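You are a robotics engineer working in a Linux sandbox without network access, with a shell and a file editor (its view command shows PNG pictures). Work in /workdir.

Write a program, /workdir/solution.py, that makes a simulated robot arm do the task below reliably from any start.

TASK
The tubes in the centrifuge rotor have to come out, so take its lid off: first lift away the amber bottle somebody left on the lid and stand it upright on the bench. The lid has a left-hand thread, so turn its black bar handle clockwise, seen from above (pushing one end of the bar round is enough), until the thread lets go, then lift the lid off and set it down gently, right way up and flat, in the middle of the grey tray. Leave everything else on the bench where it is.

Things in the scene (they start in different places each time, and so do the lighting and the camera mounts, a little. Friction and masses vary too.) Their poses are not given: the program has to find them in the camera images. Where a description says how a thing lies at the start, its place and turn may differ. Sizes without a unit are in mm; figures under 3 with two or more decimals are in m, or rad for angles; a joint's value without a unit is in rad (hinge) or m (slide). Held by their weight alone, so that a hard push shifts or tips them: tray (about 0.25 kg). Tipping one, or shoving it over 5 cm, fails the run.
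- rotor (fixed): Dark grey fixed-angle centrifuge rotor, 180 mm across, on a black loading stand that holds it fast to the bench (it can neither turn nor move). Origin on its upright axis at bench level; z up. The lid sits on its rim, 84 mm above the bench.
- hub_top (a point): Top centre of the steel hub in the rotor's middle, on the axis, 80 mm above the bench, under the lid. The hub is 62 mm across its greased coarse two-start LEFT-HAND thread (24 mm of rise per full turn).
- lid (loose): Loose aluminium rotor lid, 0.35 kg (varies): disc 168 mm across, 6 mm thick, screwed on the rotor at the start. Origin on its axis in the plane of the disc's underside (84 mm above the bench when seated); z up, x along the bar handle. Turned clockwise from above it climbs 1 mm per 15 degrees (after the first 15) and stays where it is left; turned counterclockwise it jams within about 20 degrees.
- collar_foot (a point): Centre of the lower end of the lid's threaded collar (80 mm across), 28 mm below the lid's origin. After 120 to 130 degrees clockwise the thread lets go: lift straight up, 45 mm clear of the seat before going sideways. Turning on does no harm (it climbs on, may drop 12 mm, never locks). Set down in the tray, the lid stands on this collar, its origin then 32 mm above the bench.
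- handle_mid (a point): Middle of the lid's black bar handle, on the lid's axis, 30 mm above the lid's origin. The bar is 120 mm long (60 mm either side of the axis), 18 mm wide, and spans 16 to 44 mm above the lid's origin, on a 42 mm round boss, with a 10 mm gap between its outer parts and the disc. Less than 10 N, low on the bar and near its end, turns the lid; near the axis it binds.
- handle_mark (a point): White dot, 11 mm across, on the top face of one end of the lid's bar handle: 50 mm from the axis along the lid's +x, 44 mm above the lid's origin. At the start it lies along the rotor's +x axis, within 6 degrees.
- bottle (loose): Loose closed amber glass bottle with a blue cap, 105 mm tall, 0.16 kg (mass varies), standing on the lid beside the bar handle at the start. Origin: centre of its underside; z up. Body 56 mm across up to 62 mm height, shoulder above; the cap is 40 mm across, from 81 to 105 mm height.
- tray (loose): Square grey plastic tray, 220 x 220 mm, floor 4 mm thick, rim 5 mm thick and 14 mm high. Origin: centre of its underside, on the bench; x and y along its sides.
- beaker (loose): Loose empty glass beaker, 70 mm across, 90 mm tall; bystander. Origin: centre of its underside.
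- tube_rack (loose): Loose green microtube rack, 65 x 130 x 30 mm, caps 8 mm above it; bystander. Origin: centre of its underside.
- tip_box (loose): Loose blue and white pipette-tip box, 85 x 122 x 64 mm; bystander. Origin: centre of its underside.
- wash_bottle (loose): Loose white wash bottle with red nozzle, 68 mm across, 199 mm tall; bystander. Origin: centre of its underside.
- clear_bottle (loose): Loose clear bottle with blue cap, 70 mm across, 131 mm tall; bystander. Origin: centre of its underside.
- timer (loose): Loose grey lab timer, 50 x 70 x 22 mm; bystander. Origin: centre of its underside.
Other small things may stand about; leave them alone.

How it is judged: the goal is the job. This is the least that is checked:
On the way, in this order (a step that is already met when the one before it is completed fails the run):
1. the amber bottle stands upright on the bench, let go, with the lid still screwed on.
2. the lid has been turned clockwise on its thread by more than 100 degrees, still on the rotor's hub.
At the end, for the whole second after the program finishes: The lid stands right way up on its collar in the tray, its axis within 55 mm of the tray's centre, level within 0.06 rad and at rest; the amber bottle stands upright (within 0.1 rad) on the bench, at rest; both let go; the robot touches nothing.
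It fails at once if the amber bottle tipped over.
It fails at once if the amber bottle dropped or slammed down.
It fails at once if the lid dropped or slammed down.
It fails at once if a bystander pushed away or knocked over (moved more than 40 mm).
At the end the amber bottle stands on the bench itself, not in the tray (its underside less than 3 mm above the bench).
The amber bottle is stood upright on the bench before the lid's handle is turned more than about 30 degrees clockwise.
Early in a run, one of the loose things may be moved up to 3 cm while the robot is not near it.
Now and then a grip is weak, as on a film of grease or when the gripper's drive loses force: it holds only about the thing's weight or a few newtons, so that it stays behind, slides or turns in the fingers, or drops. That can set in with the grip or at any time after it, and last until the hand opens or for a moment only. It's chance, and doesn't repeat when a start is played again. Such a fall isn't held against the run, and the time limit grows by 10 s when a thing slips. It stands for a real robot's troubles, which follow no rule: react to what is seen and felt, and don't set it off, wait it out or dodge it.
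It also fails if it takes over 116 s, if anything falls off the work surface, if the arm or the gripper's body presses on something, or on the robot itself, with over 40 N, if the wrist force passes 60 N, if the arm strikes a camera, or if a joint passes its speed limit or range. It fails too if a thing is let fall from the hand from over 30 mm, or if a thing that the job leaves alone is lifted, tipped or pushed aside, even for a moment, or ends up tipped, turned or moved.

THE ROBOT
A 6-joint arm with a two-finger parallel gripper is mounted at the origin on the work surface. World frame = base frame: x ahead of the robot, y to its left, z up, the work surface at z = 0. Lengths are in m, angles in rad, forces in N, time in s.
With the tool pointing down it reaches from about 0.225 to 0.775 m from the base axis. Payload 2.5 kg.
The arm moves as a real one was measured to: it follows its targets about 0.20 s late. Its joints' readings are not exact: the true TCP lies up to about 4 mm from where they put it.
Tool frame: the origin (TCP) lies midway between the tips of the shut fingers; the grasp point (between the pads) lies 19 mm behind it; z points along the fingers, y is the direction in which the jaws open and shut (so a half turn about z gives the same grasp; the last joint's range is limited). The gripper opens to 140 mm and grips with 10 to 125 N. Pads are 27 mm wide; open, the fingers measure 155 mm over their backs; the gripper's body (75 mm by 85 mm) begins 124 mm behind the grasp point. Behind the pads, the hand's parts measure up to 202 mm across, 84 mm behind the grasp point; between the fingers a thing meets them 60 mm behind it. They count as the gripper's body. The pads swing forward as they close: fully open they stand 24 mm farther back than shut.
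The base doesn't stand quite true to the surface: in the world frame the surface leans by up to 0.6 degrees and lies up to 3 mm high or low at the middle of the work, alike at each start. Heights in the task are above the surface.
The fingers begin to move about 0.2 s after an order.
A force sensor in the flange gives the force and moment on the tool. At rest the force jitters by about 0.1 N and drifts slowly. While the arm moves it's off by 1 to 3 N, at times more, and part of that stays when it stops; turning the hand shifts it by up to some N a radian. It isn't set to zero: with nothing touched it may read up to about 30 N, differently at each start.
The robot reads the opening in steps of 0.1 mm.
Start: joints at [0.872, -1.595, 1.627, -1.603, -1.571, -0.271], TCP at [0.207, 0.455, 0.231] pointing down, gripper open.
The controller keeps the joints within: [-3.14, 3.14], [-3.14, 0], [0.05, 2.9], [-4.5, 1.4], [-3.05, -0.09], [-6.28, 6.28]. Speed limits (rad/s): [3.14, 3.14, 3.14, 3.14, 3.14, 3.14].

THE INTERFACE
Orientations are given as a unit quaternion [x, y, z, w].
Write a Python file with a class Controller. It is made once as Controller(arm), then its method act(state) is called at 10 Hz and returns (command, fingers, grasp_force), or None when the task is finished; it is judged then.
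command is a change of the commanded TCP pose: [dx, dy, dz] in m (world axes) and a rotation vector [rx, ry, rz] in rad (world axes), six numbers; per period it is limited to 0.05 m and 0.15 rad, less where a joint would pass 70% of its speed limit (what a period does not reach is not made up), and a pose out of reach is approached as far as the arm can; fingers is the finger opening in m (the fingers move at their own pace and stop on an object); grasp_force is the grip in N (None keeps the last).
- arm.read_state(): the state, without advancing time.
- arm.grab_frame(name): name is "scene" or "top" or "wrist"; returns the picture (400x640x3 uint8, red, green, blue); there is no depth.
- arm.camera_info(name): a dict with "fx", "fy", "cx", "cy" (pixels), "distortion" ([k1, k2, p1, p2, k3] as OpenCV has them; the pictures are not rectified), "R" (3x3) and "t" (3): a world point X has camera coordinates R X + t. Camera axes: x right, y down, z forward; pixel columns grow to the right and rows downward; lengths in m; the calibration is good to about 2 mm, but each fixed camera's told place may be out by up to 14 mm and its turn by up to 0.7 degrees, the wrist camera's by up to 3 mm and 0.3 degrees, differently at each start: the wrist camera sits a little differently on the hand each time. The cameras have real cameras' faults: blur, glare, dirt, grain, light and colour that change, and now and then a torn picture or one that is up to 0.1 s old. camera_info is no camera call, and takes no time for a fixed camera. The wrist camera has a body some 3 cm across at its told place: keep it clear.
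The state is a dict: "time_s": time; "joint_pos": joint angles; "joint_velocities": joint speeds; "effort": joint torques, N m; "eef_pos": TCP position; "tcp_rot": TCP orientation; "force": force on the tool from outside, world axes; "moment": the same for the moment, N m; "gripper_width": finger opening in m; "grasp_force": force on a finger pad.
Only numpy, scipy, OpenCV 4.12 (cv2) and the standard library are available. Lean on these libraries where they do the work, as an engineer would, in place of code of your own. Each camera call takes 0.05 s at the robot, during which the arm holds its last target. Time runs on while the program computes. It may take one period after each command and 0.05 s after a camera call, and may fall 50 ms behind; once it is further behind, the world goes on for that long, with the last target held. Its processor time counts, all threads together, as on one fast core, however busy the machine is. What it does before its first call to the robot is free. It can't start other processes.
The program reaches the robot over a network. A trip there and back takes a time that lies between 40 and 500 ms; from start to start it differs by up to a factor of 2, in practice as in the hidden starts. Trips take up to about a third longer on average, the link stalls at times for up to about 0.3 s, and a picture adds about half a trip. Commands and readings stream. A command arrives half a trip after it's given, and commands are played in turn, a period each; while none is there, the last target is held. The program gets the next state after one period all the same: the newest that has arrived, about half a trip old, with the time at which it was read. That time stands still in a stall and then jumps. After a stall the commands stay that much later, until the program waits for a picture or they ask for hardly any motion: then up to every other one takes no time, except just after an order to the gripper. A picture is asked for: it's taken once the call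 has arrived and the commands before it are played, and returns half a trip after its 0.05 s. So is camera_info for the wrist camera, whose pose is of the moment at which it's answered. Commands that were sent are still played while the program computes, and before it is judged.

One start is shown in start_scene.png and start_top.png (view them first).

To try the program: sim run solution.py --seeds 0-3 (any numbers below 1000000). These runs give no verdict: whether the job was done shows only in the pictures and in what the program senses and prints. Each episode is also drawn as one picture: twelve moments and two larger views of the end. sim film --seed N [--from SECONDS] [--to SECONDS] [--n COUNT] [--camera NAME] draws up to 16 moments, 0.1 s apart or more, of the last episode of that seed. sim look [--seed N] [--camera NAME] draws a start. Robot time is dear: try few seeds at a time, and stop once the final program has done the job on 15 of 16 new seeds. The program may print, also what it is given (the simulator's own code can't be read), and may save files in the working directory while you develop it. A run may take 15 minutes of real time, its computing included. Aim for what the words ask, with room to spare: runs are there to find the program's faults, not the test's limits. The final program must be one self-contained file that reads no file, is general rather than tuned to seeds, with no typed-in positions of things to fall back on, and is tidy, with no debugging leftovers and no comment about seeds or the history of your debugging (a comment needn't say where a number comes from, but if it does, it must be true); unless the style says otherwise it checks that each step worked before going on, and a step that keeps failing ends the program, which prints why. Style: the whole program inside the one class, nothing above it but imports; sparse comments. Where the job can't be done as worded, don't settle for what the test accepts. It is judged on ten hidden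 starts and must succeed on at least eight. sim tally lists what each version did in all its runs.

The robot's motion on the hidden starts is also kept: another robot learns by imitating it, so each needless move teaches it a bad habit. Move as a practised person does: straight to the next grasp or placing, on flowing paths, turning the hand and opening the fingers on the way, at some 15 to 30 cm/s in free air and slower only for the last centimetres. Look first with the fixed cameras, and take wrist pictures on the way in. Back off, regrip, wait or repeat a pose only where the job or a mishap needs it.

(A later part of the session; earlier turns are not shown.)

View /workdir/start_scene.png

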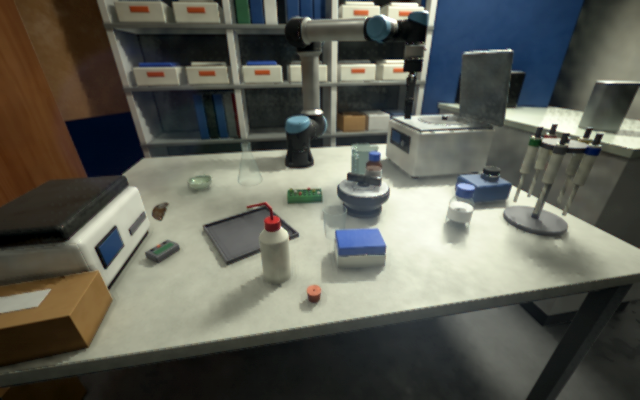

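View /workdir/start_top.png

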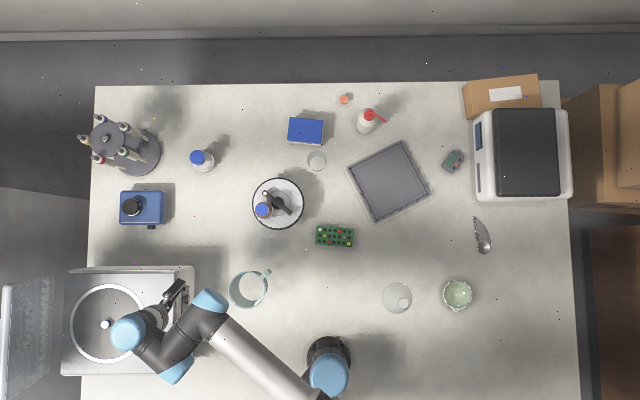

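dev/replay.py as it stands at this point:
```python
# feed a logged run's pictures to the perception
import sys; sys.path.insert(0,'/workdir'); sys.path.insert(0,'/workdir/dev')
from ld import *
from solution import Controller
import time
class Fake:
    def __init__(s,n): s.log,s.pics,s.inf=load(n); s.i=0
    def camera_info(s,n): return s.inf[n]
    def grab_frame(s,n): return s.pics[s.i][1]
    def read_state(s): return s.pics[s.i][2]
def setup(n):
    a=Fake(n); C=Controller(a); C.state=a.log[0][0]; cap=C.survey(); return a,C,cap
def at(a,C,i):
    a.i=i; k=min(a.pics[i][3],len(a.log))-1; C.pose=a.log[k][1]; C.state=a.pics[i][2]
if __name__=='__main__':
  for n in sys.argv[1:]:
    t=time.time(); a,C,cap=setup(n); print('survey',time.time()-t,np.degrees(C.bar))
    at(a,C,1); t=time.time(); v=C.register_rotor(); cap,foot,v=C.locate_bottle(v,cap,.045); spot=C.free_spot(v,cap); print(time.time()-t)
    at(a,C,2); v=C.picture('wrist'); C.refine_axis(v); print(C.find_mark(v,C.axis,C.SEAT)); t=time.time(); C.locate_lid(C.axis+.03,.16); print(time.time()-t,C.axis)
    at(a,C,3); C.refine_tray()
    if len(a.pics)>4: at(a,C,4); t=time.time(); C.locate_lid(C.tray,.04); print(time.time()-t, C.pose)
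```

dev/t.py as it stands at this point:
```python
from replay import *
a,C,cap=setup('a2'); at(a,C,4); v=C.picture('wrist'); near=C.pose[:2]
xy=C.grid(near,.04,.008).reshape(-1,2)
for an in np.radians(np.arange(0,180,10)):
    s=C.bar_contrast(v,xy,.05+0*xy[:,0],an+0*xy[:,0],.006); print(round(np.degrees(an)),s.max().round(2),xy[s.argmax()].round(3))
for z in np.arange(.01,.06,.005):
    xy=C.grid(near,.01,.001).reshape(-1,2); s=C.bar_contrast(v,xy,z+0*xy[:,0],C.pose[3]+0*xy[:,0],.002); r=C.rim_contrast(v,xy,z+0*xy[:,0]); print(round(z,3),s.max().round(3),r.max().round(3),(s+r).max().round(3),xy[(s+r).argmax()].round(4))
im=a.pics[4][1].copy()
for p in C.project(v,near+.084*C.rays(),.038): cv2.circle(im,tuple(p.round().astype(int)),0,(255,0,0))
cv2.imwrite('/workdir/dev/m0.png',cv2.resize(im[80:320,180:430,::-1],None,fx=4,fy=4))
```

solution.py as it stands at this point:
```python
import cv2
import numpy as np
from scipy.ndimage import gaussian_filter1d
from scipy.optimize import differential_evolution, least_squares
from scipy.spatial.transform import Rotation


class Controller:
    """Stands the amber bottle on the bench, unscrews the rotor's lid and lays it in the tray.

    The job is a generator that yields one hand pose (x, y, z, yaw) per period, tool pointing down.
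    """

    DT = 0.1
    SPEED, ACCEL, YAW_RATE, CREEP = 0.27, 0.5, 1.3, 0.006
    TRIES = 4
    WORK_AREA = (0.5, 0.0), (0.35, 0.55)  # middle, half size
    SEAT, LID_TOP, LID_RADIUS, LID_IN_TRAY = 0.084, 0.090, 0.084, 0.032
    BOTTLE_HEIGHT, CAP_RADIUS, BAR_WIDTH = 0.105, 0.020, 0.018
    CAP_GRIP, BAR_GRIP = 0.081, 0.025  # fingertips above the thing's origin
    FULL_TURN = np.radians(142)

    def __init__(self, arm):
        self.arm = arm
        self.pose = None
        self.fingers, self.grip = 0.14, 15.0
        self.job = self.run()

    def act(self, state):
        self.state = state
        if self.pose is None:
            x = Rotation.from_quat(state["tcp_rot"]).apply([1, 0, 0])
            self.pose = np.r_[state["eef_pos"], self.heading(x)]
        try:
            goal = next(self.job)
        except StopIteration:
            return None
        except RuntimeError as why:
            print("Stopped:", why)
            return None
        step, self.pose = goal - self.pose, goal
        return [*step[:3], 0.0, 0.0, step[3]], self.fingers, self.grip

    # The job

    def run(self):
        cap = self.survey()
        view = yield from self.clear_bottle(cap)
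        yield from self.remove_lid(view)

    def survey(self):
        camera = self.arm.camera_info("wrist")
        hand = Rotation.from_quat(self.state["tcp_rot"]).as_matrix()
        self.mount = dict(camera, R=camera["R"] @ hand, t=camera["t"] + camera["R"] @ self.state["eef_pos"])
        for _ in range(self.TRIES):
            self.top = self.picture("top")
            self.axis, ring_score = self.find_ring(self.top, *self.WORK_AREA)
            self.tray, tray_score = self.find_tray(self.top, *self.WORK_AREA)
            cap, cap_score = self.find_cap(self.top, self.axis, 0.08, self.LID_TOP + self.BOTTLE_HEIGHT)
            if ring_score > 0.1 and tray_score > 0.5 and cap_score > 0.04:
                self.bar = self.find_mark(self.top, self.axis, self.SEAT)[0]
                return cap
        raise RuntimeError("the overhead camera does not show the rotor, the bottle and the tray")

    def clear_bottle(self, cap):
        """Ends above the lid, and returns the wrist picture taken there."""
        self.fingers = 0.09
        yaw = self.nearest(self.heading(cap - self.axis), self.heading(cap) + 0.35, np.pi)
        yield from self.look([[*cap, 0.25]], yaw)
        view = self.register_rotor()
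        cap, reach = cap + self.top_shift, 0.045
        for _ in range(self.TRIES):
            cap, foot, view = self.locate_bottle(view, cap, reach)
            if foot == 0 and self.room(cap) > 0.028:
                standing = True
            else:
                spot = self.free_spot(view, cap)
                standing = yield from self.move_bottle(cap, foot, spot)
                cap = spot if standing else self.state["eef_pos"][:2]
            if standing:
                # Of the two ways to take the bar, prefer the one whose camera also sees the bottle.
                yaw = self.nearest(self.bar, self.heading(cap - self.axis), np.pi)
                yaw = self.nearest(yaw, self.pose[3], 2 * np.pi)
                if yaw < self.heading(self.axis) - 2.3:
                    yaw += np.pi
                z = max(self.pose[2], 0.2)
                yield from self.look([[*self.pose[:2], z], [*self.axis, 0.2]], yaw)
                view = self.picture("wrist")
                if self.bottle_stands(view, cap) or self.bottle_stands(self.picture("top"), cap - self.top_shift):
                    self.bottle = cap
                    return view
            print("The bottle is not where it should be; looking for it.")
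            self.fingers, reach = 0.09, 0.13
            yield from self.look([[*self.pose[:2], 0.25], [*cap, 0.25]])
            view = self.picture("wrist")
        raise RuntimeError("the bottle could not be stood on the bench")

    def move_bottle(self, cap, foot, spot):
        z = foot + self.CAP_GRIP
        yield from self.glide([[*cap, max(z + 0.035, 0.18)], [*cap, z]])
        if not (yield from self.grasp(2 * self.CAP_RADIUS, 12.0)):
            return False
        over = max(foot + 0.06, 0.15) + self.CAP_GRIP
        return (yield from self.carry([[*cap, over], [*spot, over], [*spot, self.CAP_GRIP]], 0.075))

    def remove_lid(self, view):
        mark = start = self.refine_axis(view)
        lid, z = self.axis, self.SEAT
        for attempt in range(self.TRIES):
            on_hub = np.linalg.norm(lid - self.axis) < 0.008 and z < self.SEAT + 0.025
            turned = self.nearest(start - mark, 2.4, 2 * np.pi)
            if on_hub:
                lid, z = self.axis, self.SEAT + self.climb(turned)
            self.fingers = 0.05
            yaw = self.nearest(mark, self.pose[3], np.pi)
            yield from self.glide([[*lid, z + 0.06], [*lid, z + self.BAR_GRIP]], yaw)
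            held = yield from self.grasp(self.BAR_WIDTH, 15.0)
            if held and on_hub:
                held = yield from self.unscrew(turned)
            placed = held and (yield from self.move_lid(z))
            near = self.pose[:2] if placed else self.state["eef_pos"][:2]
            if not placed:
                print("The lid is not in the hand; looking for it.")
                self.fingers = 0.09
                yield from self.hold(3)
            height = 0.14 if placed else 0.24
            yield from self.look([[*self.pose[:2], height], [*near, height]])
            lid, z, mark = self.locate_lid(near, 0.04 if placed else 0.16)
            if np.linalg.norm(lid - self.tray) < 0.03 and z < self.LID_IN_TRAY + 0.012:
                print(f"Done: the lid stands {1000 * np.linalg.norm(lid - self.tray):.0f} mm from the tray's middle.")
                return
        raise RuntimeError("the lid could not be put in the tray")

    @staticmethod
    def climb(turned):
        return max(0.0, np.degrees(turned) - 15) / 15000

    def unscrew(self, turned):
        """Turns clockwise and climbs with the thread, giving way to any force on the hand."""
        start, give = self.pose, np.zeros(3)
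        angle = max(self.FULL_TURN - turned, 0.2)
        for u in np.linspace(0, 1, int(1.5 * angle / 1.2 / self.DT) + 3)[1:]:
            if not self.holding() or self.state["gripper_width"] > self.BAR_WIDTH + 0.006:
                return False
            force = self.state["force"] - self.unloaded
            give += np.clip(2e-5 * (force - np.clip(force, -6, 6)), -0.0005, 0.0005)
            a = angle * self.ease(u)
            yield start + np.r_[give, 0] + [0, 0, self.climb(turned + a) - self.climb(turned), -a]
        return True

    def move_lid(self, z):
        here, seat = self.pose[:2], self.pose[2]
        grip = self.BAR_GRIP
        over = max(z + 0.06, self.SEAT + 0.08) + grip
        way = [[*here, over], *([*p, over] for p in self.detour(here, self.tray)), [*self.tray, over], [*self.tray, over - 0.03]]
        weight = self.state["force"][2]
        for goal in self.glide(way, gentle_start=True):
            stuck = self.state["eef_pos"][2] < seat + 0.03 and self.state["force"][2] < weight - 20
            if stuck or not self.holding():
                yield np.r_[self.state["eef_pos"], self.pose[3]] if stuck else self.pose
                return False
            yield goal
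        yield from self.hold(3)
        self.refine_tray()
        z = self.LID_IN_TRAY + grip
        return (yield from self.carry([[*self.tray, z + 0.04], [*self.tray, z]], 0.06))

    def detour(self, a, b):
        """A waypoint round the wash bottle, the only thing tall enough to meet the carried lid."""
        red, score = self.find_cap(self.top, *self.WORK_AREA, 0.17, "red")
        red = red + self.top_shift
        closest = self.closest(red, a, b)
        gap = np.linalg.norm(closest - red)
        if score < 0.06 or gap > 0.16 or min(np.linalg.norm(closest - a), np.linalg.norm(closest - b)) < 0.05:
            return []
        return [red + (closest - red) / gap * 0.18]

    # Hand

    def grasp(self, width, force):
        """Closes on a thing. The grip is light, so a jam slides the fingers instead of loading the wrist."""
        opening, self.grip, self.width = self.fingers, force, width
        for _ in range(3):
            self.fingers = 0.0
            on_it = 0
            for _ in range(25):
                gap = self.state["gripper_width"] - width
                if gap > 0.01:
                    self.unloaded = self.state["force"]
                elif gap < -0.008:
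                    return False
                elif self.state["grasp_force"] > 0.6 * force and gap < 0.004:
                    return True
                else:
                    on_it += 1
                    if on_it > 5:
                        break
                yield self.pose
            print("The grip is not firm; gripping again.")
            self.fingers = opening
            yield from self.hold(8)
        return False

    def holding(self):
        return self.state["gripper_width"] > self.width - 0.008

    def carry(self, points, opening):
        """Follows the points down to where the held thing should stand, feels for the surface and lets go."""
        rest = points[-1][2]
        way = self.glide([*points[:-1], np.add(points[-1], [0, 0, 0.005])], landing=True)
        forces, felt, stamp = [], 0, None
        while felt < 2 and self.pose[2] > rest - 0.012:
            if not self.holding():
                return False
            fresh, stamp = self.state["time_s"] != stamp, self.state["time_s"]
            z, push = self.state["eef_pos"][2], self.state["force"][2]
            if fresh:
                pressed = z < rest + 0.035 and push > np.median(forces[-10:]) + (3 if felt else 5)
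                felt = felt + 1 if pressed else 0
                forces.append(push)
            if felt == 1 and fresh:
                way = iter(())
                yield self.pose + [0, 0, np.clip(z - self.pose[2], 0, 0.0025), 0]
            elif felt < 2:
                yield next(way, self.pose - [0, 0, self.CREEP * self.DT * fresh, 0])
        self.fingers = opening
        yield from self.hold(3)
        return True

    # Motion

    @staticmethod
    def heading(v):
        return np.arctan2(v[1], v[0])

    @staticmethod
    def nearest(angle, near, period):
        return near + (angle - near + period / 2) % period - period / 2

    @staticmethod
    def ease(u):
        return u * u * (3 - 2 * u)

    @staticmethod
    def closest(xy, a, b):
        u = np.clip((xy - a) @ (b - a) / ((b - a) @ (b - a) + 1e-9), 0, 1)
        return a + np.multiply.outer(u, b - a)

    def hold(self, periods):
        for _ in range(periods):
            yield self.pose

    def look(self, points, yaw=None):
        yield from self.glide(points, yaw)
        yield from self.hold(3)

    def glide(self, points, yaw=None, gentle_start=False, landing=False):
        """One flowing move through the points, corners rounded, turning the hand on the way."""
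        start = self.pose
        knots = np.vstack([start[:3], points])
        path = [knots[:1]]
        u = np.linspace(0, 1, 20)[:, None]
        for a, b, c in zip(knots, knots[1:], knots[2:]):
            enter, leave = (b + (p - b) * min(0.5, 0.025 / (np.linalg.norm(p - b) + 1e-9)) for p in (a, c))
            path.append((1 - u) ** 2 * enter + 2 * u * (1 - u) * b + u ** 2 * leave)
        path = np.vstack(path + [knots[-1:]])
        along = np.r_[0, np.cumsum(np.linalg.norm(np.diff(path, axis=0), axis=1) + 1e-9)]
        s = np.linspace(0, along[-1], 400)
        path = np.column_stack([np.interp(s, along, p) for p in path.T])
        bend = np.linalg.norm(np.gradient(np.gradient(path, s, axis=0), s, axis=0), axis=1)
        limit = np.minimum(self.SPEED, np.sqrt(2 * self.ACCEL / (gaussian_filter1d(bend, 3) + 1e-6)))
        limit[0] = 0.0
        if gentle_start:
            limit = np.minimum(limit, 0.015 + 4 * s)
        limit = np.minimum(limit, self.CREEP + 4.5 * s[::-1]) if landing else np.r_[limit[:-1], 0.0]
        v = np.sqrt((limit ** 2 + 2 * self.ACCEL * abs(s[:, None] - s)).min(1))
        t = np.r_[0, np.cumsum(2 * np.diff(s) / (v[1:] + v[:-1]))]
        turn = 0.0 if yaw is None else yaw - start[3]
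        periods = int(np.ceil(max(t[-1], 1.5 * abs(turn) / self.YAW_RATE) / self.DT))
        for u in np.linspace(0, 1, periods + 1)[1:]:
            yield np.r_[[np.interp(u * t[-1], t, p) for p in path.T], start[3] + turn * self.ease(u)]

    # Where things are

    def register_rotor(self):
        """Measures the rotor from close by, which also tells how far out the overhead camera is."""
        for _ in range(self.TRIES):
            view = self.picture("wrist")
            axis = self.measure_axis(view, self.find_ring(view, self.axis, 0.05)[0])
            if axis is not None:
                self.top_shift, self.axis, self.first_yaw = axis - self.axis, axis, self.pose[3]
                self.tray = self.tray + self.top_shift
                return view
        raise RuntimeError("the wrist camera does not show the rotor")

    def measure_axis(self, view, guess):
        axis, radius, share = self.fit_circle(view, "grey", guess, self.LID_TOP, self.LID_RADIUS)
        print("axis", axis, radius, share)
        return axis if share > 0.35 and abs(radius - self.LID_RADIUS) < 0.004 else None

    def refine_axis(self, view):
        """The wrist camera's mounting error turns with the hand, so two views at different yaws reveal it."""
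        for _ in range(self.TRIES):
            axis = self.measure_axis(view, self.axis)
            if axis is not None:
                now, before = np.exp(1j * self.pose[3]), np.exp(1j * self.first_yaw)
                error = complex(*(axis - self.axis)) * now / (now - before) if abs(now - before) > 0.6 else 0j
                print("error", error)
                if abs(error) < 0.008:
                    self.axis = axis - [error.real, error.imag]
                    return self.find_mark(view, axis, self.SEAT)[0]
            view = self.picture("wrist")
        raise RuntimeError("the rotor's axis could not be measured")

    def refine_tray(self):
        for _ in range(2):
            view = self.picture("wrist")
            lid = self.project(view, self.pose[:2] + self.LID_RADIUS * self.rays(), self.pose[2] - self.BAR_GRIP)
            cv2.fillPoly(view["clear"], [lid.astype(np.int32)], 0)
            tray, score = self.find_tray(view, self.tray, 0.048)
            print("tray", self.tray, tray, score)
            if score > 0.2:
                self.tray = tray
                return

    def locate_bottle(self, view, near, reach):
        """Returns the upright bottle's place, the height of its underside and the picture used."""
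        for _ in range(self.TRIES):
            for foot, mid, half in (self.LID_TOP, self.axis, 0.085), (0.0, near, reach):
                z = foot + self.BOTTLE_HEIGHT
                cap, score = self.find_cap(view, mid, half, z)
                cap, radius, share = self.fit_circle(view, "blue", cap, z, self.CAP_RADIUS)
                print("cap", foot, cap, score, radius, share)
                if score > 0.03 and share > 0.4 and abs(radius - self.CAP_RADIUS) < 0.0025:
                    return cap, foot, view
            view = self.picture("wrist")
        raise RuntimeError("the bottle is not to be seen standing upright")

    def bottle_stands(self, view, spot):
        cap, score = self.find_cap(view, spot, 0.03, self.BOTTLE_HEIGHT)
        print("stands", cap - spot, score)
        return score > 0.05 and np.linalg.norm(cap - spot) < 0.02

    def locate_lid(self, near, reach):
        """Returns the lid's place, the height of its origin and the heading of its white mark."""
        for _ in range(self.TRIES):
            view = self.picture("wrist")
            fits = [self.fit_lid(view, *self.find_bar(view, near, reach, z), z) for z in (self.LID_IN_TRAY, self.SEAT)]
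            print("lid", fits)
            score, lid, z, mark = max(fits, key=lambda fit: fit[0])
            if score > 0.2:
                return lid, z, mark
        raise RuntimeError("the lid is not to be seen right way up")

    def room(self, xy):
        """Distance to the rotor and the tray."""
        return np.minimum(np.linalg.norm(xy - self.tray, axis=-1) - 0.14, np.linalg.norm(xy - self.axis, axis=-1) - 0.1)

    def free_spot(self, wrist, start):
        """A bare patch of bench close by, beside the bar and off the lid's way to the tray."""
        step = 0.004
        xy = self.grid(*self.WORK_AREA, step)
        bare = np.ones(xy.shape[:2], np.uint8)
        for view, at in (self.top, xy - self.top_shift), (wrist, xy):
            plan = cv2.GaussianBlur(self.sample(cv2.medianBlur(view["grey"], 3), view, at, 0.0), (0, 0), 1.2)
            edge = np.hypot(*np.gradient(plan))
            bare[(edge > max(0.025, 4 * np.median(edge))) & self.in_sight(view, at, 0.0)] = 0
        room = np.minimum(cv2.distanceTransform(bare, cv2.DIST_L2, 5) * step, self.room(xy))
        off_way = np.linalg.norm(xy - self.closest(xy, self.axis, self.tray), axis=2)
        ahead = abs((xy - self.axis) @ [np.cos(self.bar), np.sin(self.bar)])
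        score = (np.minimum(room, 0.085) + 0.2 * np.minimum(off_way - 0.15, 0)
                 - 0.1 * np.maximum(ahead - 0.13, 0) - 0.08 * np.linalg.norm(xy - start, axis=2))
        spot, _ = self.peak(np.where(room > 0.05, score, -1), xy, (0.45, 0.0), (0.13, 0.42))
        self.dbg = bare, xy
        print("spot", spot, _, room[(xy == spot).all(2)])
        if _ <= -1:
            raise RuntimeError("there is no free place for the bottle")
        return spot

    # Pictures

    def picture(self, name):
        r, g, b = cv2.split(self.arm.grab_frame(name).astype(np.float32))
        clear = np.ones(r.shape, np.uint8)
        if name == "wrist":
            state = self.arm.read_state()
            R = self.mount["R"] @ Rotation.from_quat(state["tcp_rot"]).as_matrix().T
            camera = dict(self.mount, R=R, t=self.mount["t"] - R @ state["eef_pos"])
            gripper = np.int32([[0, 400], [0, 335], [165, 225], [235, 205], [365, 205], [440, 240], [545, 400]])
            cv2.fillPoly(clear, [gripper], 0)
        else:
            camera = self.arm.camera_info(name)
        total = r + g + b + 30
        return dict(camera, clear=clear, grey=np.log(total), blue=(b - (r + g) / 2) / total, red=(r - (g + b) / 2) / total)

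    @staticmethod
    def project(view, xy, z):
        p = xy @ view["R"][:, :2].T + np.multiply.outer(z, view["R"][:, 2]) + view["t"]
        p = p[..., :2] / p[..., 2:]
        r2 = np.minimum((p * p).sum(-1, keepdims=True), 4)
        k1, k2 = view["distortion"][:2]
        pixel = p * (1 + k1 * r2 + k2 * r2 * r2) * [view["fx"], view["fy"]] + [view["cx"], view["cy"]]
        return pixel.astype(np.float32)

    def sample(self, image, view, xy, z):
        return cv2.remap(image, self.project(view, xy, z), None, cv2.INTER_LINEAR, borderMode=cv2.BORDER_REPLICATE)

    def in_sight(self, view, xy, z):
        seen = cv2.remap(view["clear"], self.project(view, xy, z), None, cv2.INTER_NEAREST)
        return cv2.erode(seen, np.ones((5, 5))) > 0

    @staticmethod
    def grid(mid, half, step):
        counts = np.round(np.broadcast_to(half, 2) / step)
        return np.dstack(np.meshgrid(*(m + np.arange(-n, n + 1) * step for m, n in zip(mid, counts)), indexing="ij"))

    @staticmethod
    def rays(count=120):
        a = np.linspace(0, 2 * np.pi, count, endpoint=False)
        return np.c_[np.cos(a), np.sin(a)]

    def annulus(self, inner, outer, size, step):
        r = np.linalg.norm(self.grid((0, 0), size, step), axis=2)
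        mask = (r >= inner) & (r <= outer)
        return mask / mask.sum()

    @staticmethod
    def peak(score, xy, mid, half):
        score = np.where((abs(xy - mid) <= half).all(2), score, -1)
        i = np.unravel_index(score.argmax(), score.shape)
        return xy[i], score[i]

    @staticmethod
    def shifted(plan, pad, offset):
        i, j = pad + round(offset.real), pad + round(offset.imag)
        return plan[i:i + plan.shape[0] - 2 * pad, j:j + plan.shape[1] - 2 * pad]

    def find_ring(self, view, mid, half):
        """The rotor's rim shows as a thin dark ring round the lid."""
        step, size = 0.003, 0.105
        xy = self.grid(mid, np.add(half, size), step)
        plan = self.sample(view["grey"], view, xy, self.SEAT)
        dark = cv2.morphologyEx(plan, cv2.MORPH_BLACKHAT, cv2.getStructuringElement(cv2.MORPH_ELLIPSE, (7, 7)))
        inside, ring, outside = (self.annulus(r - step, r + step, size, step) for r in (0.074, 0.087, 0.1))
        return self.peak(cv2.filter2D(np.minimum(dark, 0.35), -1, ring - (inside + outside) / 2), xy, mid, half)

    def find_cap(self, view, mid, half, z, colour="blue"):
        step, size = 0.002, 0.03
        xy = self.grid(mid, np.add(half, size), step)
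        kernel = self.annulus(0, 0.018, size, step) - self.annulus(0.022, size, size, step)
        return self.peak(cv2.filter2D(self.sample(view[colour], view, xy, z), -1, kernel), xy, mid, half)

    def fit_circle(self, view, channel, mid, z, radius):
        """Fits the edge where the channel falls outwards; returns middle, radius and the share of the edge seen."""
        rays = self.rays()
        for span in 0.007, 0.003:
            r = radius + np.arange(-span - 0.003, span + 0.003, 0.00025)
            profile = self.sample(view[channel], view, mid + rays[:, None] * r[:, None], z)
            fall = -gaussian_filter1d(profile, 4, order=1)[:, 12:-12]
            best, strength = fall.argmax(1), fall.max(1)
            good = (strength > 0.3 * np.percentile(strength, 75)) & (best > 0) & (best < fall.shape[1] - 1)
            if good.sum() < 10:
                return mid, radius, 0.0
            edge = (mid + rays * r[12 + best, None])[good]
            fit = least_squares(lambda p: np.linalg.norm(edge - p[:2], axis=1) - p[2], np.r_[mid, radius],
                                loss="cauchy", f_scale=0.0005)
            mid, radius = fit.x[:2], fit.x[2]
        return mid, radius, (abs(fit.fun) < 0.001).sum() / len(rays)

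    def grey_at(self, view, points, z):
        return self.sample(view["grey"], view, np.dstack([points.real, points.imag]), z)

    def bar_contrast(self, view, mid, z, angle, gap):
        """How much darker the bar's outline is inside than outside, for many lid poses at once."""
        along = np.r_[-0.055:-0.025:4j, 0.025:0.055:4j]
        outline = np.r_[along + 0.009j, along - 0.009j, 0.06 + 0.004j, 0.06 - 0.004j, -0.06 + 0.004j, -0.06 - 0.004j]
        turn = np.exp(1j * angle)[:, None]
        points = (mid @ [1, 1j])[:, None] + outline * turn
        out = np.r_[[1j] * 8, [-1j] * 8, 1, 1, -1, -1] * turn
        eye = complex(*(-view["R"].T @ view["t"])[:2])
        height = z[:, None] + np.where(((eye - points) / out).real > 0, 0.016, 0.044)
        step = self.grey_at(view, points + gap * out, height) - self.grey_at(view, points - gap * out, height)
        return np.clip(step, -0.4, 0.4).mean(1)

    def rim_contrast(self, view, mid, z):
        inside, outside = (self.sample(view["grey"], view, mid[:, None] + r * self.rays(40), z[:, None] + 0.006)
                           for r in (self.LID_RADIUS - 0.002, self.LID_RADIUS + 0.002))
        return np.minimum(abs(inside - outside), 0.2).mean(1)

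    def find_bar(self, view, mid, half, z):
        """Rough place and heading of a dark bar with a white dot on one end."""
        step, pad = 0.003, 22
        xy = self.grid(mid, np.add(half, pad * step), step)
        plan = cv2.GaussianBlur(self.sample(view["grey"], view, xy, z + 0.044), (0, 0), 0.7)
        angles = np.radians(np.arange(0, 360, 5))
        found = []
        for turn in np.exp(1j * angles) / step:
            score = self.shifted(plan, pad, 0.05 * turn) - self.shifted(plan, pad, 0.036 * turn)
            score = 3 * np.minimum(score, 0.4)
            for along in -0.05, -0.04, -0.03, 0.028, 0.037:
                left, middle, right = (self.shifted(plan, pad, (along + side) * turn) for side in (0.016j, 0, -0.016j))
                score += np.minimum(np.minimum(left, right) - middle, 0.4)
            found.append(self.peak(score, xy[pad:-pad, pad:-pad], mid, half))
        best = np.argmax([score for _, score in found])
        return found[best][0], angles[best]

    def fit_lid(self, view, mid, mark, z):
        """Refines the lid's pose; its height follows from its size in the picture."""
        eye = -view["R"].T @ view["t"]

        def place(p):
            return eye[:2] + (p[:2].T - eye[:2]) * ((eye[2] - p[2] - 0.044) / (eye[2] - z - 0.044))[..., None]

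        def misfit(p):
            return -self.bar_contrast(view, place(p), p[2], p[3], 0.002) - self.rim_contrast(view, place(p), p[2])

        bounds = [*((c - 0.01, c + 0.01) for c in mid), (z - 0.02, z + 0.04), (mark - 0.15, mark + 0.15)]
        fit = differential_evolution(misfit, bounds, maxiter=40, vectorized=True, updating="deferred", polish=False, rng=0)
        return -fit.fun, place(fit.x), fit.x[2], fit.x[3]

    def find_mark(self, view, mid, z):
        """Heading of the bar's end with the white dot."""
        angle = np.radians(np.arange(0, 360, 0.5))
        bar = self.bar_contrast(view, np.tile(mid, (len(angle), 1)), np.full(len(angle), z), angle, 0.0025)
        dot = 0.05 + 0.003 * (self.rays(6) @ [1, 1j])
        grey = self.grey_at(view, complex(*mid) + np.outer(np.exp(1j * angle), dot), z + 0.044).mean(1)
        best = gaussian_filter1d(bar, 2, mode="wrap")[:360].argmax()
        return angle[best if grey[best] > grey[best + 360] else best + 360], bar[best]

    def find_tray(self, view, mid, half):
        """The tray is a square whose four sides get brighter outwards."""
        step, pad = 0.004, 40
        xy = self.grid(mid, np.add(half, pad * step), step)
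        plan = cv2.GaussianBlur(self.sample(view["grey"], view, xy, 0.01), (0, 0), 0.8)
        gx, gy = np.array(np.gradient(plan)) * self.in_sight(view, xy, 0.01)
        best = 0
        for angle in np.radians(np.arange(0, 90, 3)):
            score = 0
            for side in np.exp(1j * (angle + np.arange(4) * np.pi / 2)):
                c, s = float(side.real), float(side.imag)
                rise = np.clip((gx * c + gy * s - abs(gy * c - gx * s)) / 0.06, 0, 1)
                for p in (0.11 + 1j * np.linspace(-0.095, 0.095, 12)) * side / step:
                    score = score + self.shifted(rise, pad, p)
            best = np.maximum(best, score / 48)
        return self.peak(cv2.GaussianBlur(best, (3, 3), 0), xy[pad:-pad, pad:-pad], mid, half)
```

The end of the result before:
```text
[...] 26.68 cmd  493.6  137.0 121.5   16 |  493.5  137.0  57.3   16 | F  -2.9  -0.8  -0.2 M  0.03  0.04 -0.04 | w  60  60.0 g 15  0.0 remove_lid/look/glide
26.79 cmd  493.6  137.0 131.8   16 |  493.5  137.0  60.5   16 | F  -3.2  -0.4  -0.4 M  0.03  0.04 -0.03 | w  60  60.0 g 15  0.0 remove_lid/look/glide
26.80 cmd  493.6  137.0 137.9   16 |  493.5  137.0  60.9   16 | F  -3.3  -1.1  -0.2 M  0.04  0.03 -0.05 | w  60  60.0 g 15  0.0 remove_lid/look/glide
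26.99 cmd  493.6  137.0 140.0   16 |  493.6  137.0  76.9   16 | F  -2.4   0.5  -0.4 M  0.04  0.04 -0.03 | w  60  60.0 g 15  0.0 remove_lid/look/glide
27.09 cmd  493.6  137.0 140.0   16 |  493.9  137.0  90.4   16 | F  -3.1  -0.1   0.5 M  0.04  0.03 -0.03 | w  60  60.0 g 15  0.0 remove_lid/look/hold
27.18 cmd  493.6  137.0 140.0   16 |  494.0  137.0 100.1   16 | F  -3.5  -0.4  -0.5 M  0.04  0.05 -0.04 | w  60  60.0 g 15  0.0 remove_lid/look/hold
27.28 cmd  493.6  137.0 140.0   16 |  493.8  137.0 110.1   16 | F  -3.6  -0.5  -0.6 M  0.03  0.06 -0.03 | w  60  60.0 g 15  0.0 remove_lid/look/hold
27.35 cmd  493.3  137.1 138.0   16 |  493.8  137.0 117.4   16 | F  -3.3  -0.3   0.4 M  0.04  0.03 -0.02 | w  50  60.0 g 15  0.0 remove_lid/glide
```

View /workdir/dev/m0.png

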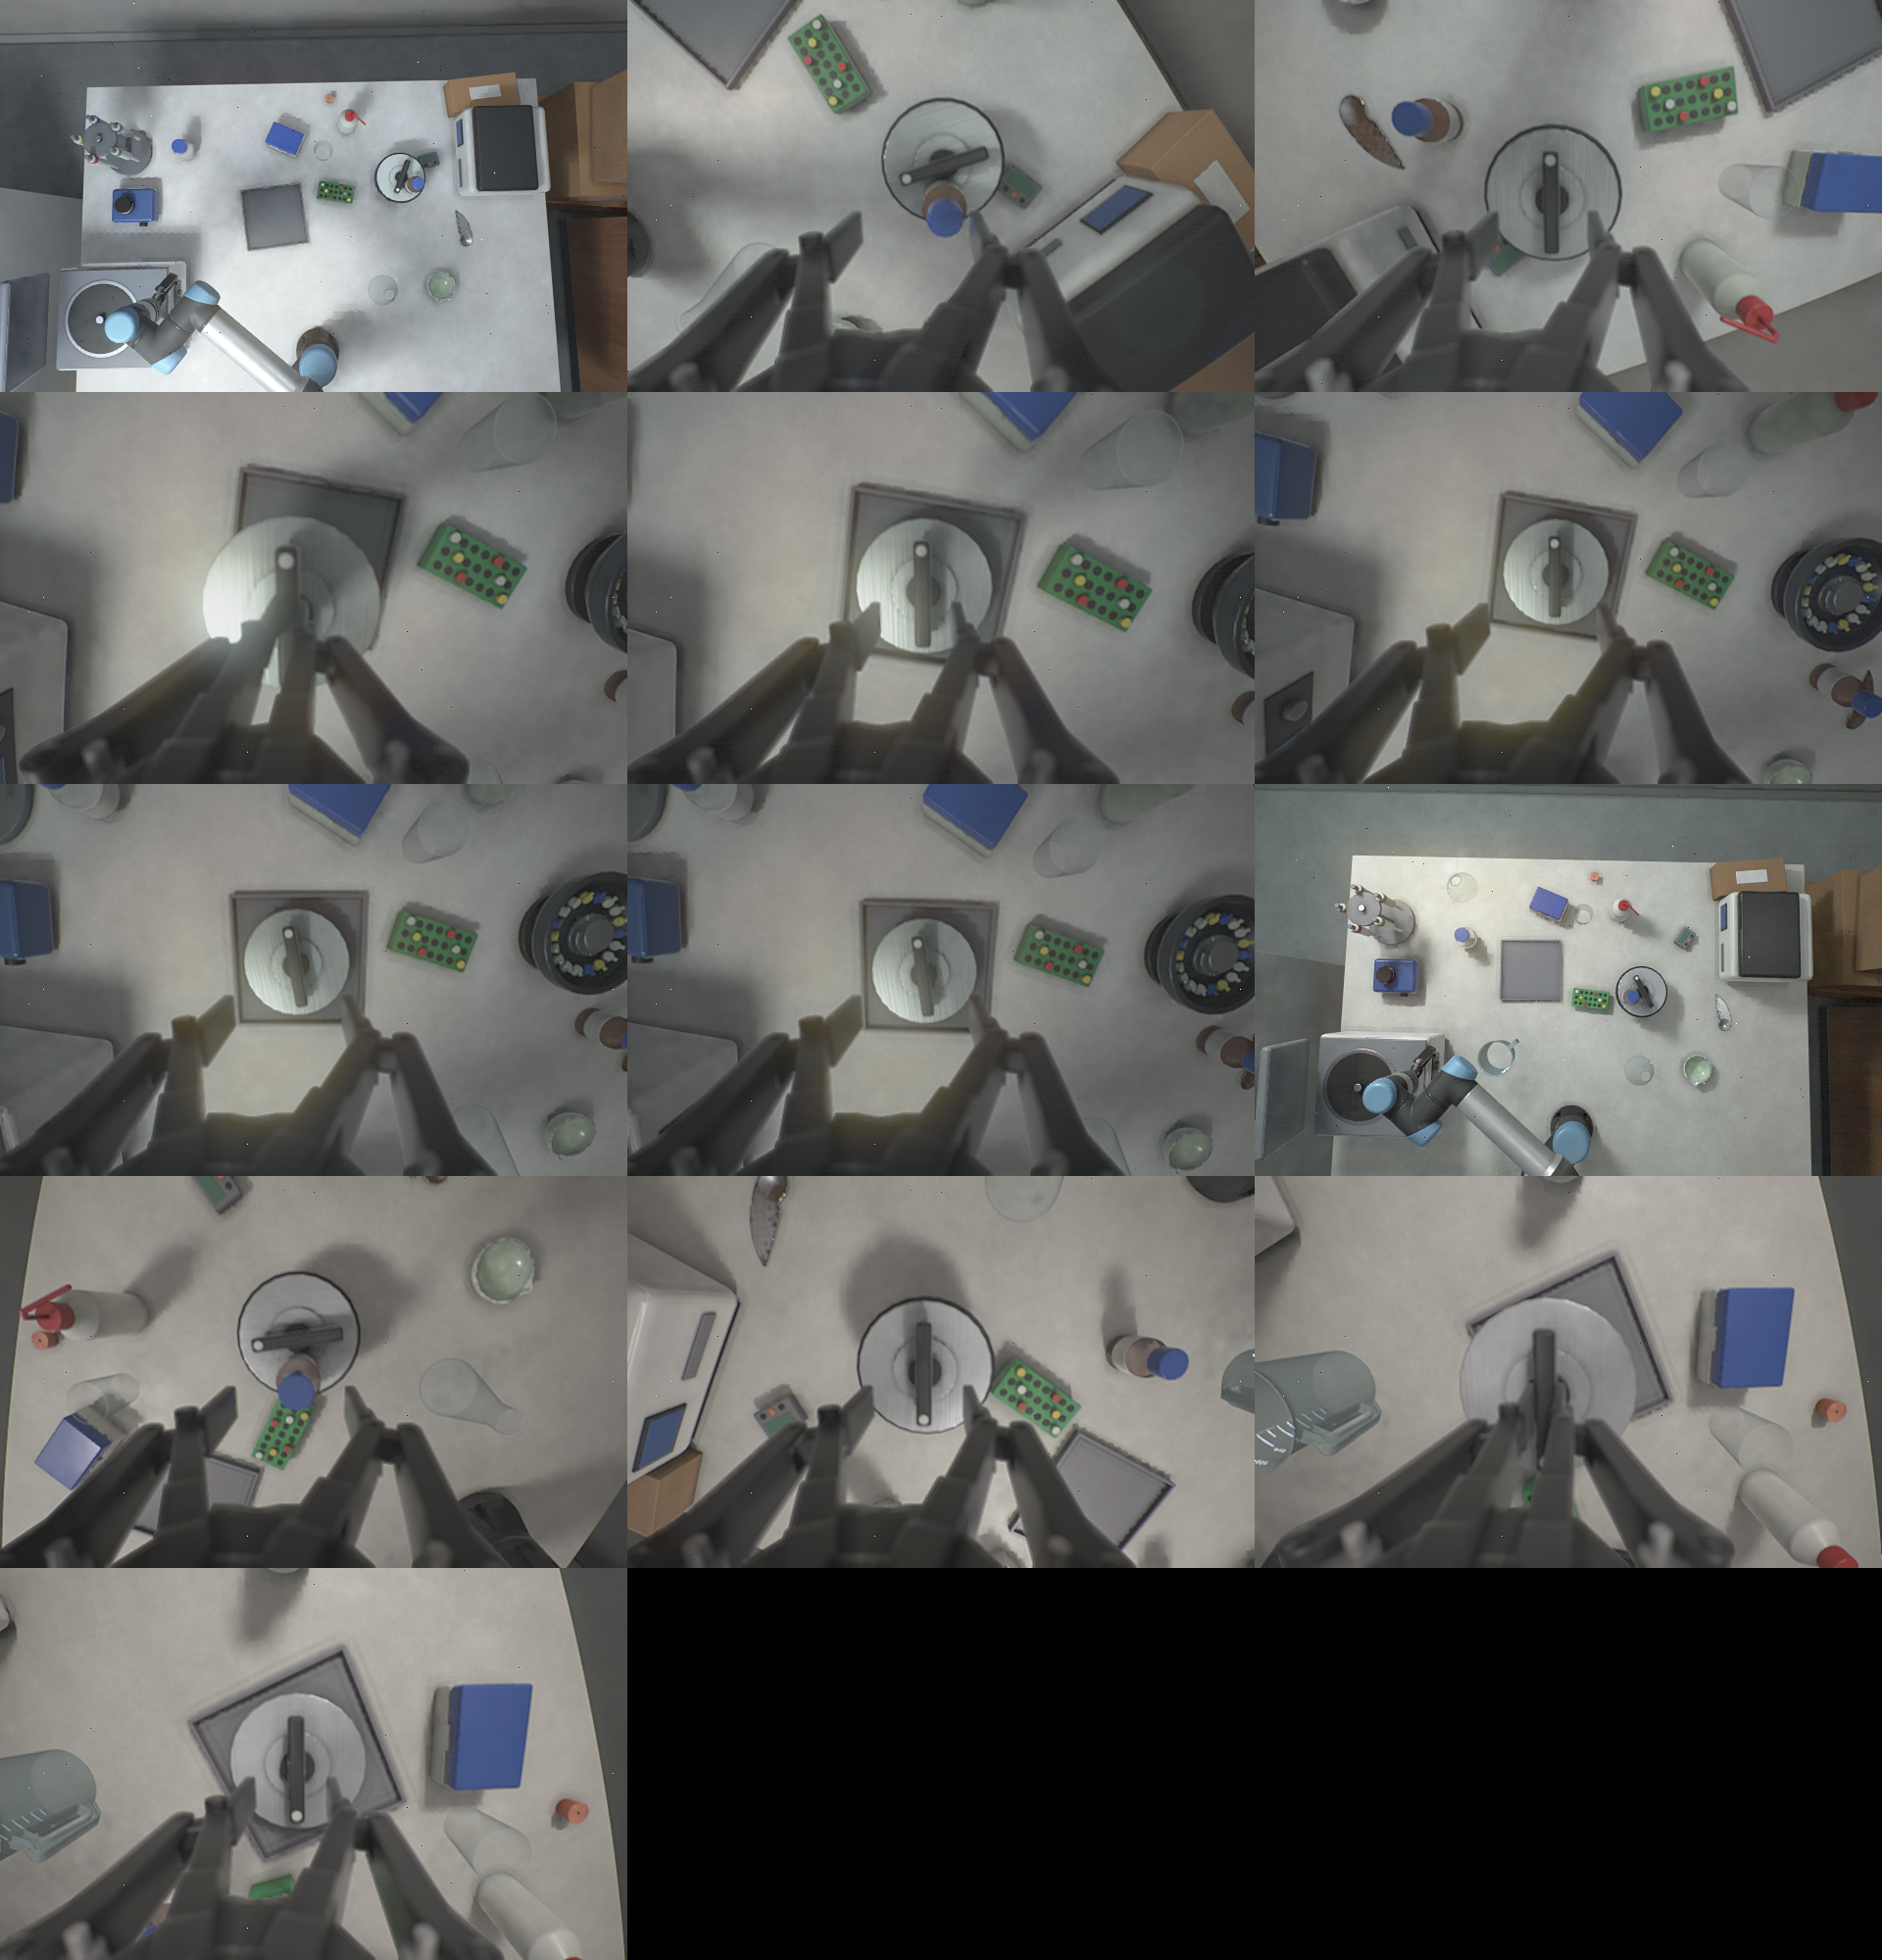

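```bash
cd /workdir; cat > dev/t.py <<'E'
from replay import *
ims=[]
for n,i,z in (('b1',4,.032),('b1',5,.032),('b3',4,.032),('b0',4,.032),('b0',2,.084),('b1',2,.084),('b3',2,.084),('b2',3,.084)):
    a,C,cap=setup(n); at(a,C,i); v=C.picture('wrist'); near=C.pose[:2]
    xy=C.grid(near,.1,.0004); im=C.sample(a.pics[i][1],v,xy,z+.044).copy()
    for k in range(-100,101,10): cv2.line(im,(0,250+int(k*2.5)),(6,250+int(k*2.5)),(255,0,0)); cv2.line(im,(250+int(k*2.5),0),(250+int(k*2.5),6),(255,0,0))
    m,an=C.find_bar(v,near,.04,z); print(n,i,m-near,np.degrees(an),np.degrees(C.pose[3]))
    for p in (.06+.009j,.06-.009j,-.06+.009j,-.06-.009j,.05,-.05):
        q=p*np.exp(1j*C.pose[3])/.0004; cv2.circle(im,(250+int(q.imag),250+int(q.real)),2,(255,0,0),-1)
    ims.append(im[10:490,10:490])
cv2.imwrite('/workdir/dev/m0.png',np.vstack([np.hstack(ims[:4]),np.hstack(ims[4:])])[...,::-1])
E
python3 dev/t.py
```

View /workdir/dev/m0.png

```text
b1 4 [ 0.012 -0.021] 45.0 15.999999999999996
b1 5 [-0.018 -0.009] 190.0 16.425800535596558
b3 4 [0.006 0.012] 59.99999999999999 -293.49999999999994
b0 4 [-0.006 -0.012] 225.0 50.50000000000004
b0 2 [0.003 0.   ] 195.0 190.99999999999991
b1 2 [ 0.    -0.003] 155.0 158.0
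b3 2 [ 0.003 -0.003] 29.999999999999996 -151.0
b2 3 [ 0.    -0.003] 265.0 84.49999999999999
```

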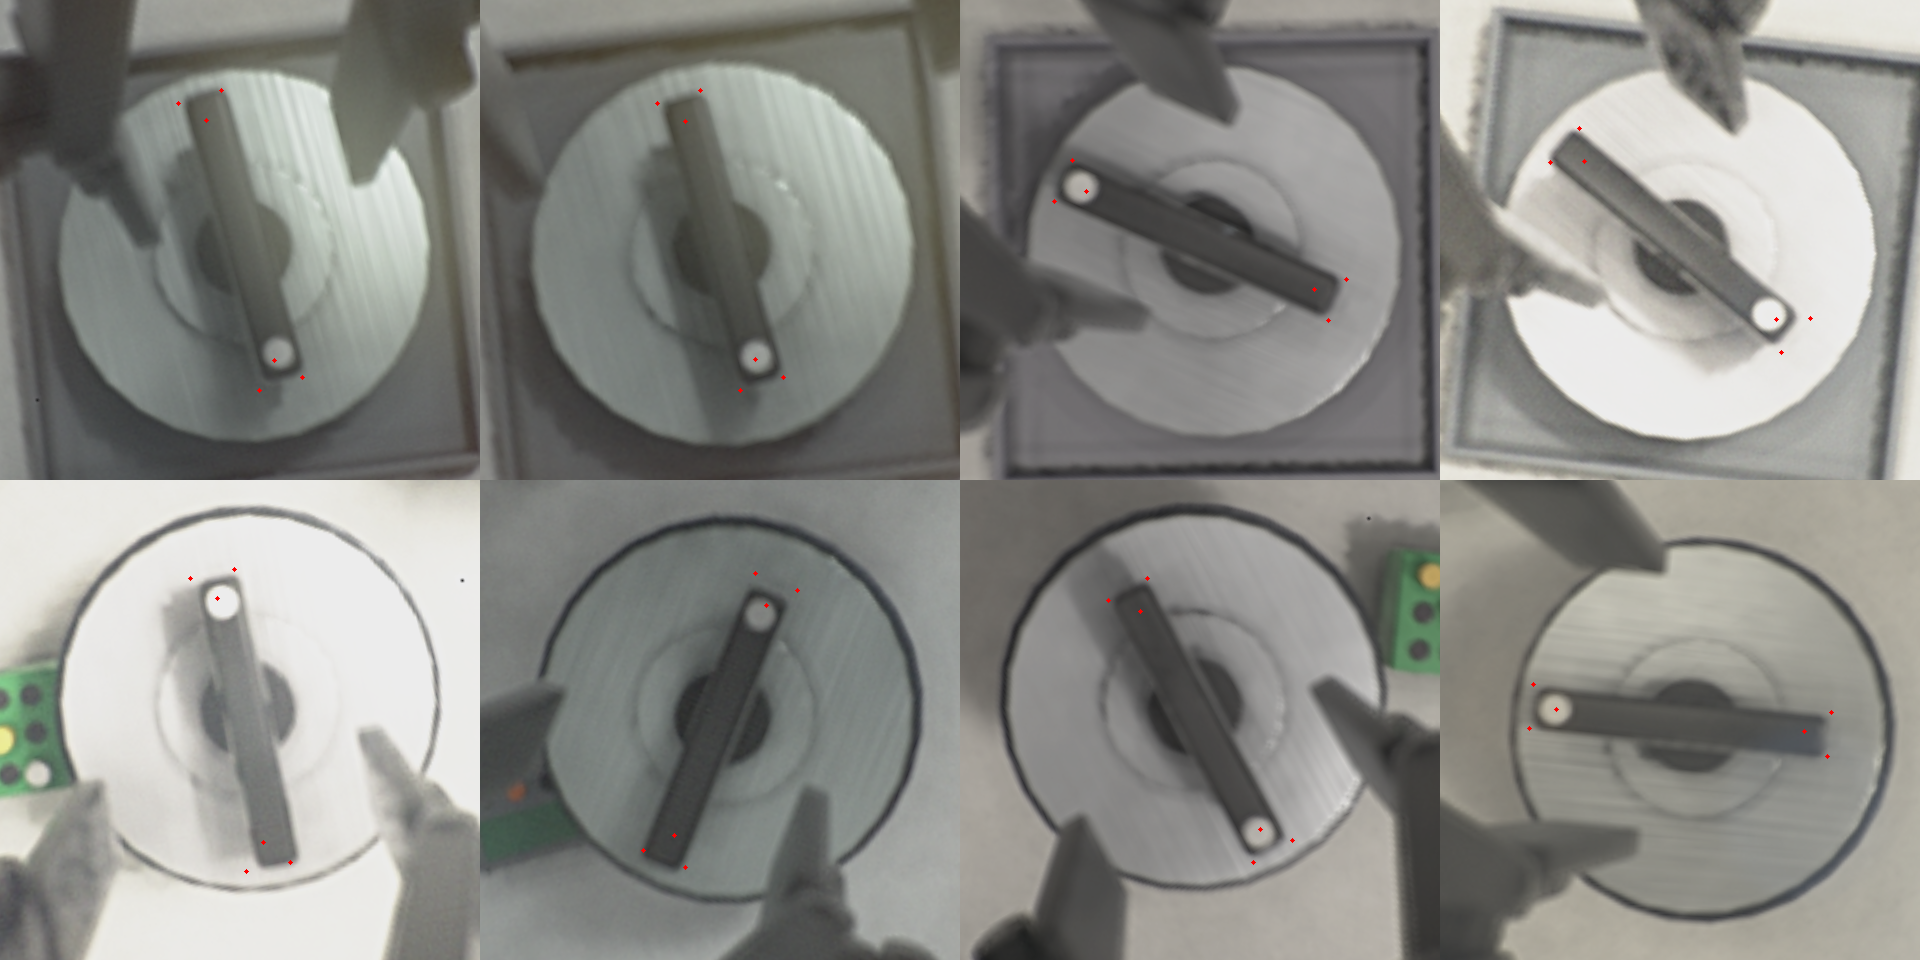

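```bash
cd /workdir; python3 - <<'E'
s=open('solution.py').read()
a=s.index('    def find_bar'); b=s.index('    def fit_lid')
s=s[:a]+'''    def find_bar(self, view, mid, half, z):
        """Rough place and heading of the dark bar on its boss, with the white dot on one end."""
        step, pad = 0.003, 22
        xy = self.grid(mid, np.add(half, pad * step), step)
        plan = self.sample(cv2.blur(view["grey"], (2, 2), anchor=(0, 0)) if 0 else view["grey"], view, xy, z + 0.044)
        found = []
        for angle in np.radians(np.arange(0, 360, 5)):
            p = self.grid((0, 0), pad * step, step) @ [1, 1j] * np.exp(-1j * angle)
            dark = ((abs(p.real) < 0.059) & (abs(p.imag) < 0.009) | (abs(p) < 0.018)) & (abs(p - 0.05) > 0.0055)
            template = cv2.GaussianBlur(np.float32(~dark), (0, 0), 0.7)
            match = cv2.matchTemplate(plan, template, cv2.TM_CCOEFF_NORMED, mask=np.float32((abs(p) < 0.066) & (abs(p.imag) < 0.03)))
            found.append((*self.peak(np.nan_to_num(match, posinf=0), xy[pad:-pad, pad:-pad], mid, half), angle))
        place, score, angle = max(found, key=lambda f: f[1])
        self.ncc = score
        return place, angle

'''+s[b:]
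s=s.replace('''cv2.blur(view["grey"], (2, 2), anchor=(0, 0)) if 0 else ''','')
s=s.replace('''outline = np.r_[along + 0.009j, along - 0.009j, 0.06 + 0.004j, 0.06 - 0.004j, -0.06 + 0.004j, -0.06 - 0.004j]''','''outline = np.r_[along + 0.0085j, along - 0.0085j, 0.059 + np.r_[0.004j, -0.004j], -0.059 + np.r_[0.004j, -0.004j]]''')
s=s.replace("for r in (self.LID_RADIUS - 0.002, self.LID_RADIUS + 0.002))","for r in (self.LID_RADIUS - 0.0025, self.LID_RADIUS + 0.0015))")
open('solution.py','w').write(s)
E
cat > dev/t.py <<'E'
from replay import *
T=.032;S=.084
for n,i,z in (('b1',4,T),('b1',5,T),('b1',6,T),('b1',7,T),('b3',4,T),('b0',4,T),('b2',5,T),('a2',4,T),('b0',2,S),('b1',2,S),('b3',2,S),('b2',3,S)):
    a,C,cap=setup(n); at(a,C,i); v=C.picture('wrist'); near=C.pose[:2]; t=time.time()
    for z0 in (T,S):
        m,an=C.find_bar(v,near+.03,.16,z0); f=C.fit_lid(v,m,an,z0)
        print(n,i,z,'ncc %.2f'%C.ncc,(m-near).round(3),round(np.degrees(an)),'| %.2f'%f[0],(f[1]-near).round(4),'%.4f %.1f'%(f[2],np.degrees(f[3])),round(np.degrees(C.pose[3])%180),'%.2f'%(time.time()-t))
E
python3 dev/t.py
```

```text
b1 4 0.032 ncc 0.67 [ 0.093 -0.024] 280 | 0.26 [ 0.095  -0.0221] 0.0219 282.3 16 0.28
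b1 4 0.032 ncc 0.64 [-0.129  0.114] 325 | 0.16 [-0.1287  0.1201] 0.0858 328.8 16 0.56
b1 5 0.032 ncc 0.71 [ 0.015 -0.006] 10 | 0.33 [0.0122 0.0028] 0.0691 16.3 16 0.27
b1 5 0.032 ncc 0.72 [ 0.015 -0.003] 190 | 0.31 [ 0.0108 -0.0033] 0.0642 188.6 16 0.55
b1 6 0.032 ncc 0.70 [0.018 0.003] 190 | 0.30 [0.0133 0.0033] 0.0618 188.5 7 0.27
b1 6 0.032 ncc 0.68 [0.018 0.   ] 190 | 0.30 [0.014 0.003] 0.0641 188.5 7 0.54
b1 7 0.032 ncc 0.69 [0.006 0.   ] 195 | 0.26 [0.0038 0.0009] 0.0705 188.9 9 0.29
b1 7 0.032 ncc 0.68 [0.006 0.   ] 190 | 0.30 [ 0.0079 -0.0024] 0.0847 186.2 9 0.56
b3 4 0.032 ncc 0.86 [0. 0.] 245 | 0.55 [-0.0014 -0.0009] 0.0353 246.8 67 0.27
b3 4 0.032 ncc 0.72 [0.009 0.015] 65 | 0.40 [0.0019 0.0008] 0.0640 66.7 67 0.56
b0 4 0.032 ncc 0.84 [ 0.    -0.003] 50 | 0.58 [-0.0018 -0.0023] 0.0329 50.3 51 0.28
b0 4 0.032 ncc 0.74 [0.015 0.009] 50 | 0.37 [0.008  0.0067] 0.0642 50.7 51 0.57
b2 5 0.032 ncc 0.70 [ 0.    -0.015] 295 | 0.37 [ 0.0016 -0.0004] 0.0123 301.7 122 0.29
b2 5 0.032 ncc 0.67 [ 0.    -0.093] 330 | 0.23 [-0.0046 -0.0962] 0.0720 330.9 122 0.56
a2 4 0.032 ncc 0.71 [ 0.    -0.015] 295 | 0.37 [ 0.0014 -0.0018] 0.0121 302.3 122 0.29
a2 4 0.032 ncc 0.68 [ 0.003 -0.096] 330 | 0.25 [-0.0087 -0.0954] 0.0672 330.4 122 0.58
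b0 2 0.084 ncc 0.74 [ 0.024 -0.   ] 200 | 0.34 [0.0239 0.0047] 0.0349 192.2 11 0.28
b0 2 0.084 ncc 0.83 [ 0. -0.] 195 | 0.54 [0.0014 0.0031] 0.0810 192.3 11 0.56
b1 2 0.084 ncc 0.77 [ 0.006 -0.009] 160 | 0.51 [ 0.0061 -0.0047] 0.0720 157.7 158 0.30
b1 2 0.084 ncc 0.87 [ 0.003 -0.003] 160 | 0.59 [ 0.0042 -0.0037] 0.0790 157.5 158 0.57
b3 2 0.084 ncc 0.74 [ 0.006 -0.003] 30 | 0.44 [ 0.0018 -0.0026] 0.0541 28.2 29 0.28
b3 2 0.084 ncc 0.83 [-0.003 -0.003] 30 | 0.55 [-0.0006 -0.0008] 0.0844 28.4 29 0.55
b2 3 0.084 ncc 0.81 [-0.003 -0.006] 85 | 0.41 [-0.0012  0.002 ] 0.0580 84.0 84 0.27
b2 3 0.084 ncc 0.89 [-0.  0.] 265 | 0.54 [-0.0002 -0.0017] 0.0809 264.4 84 0.55
```

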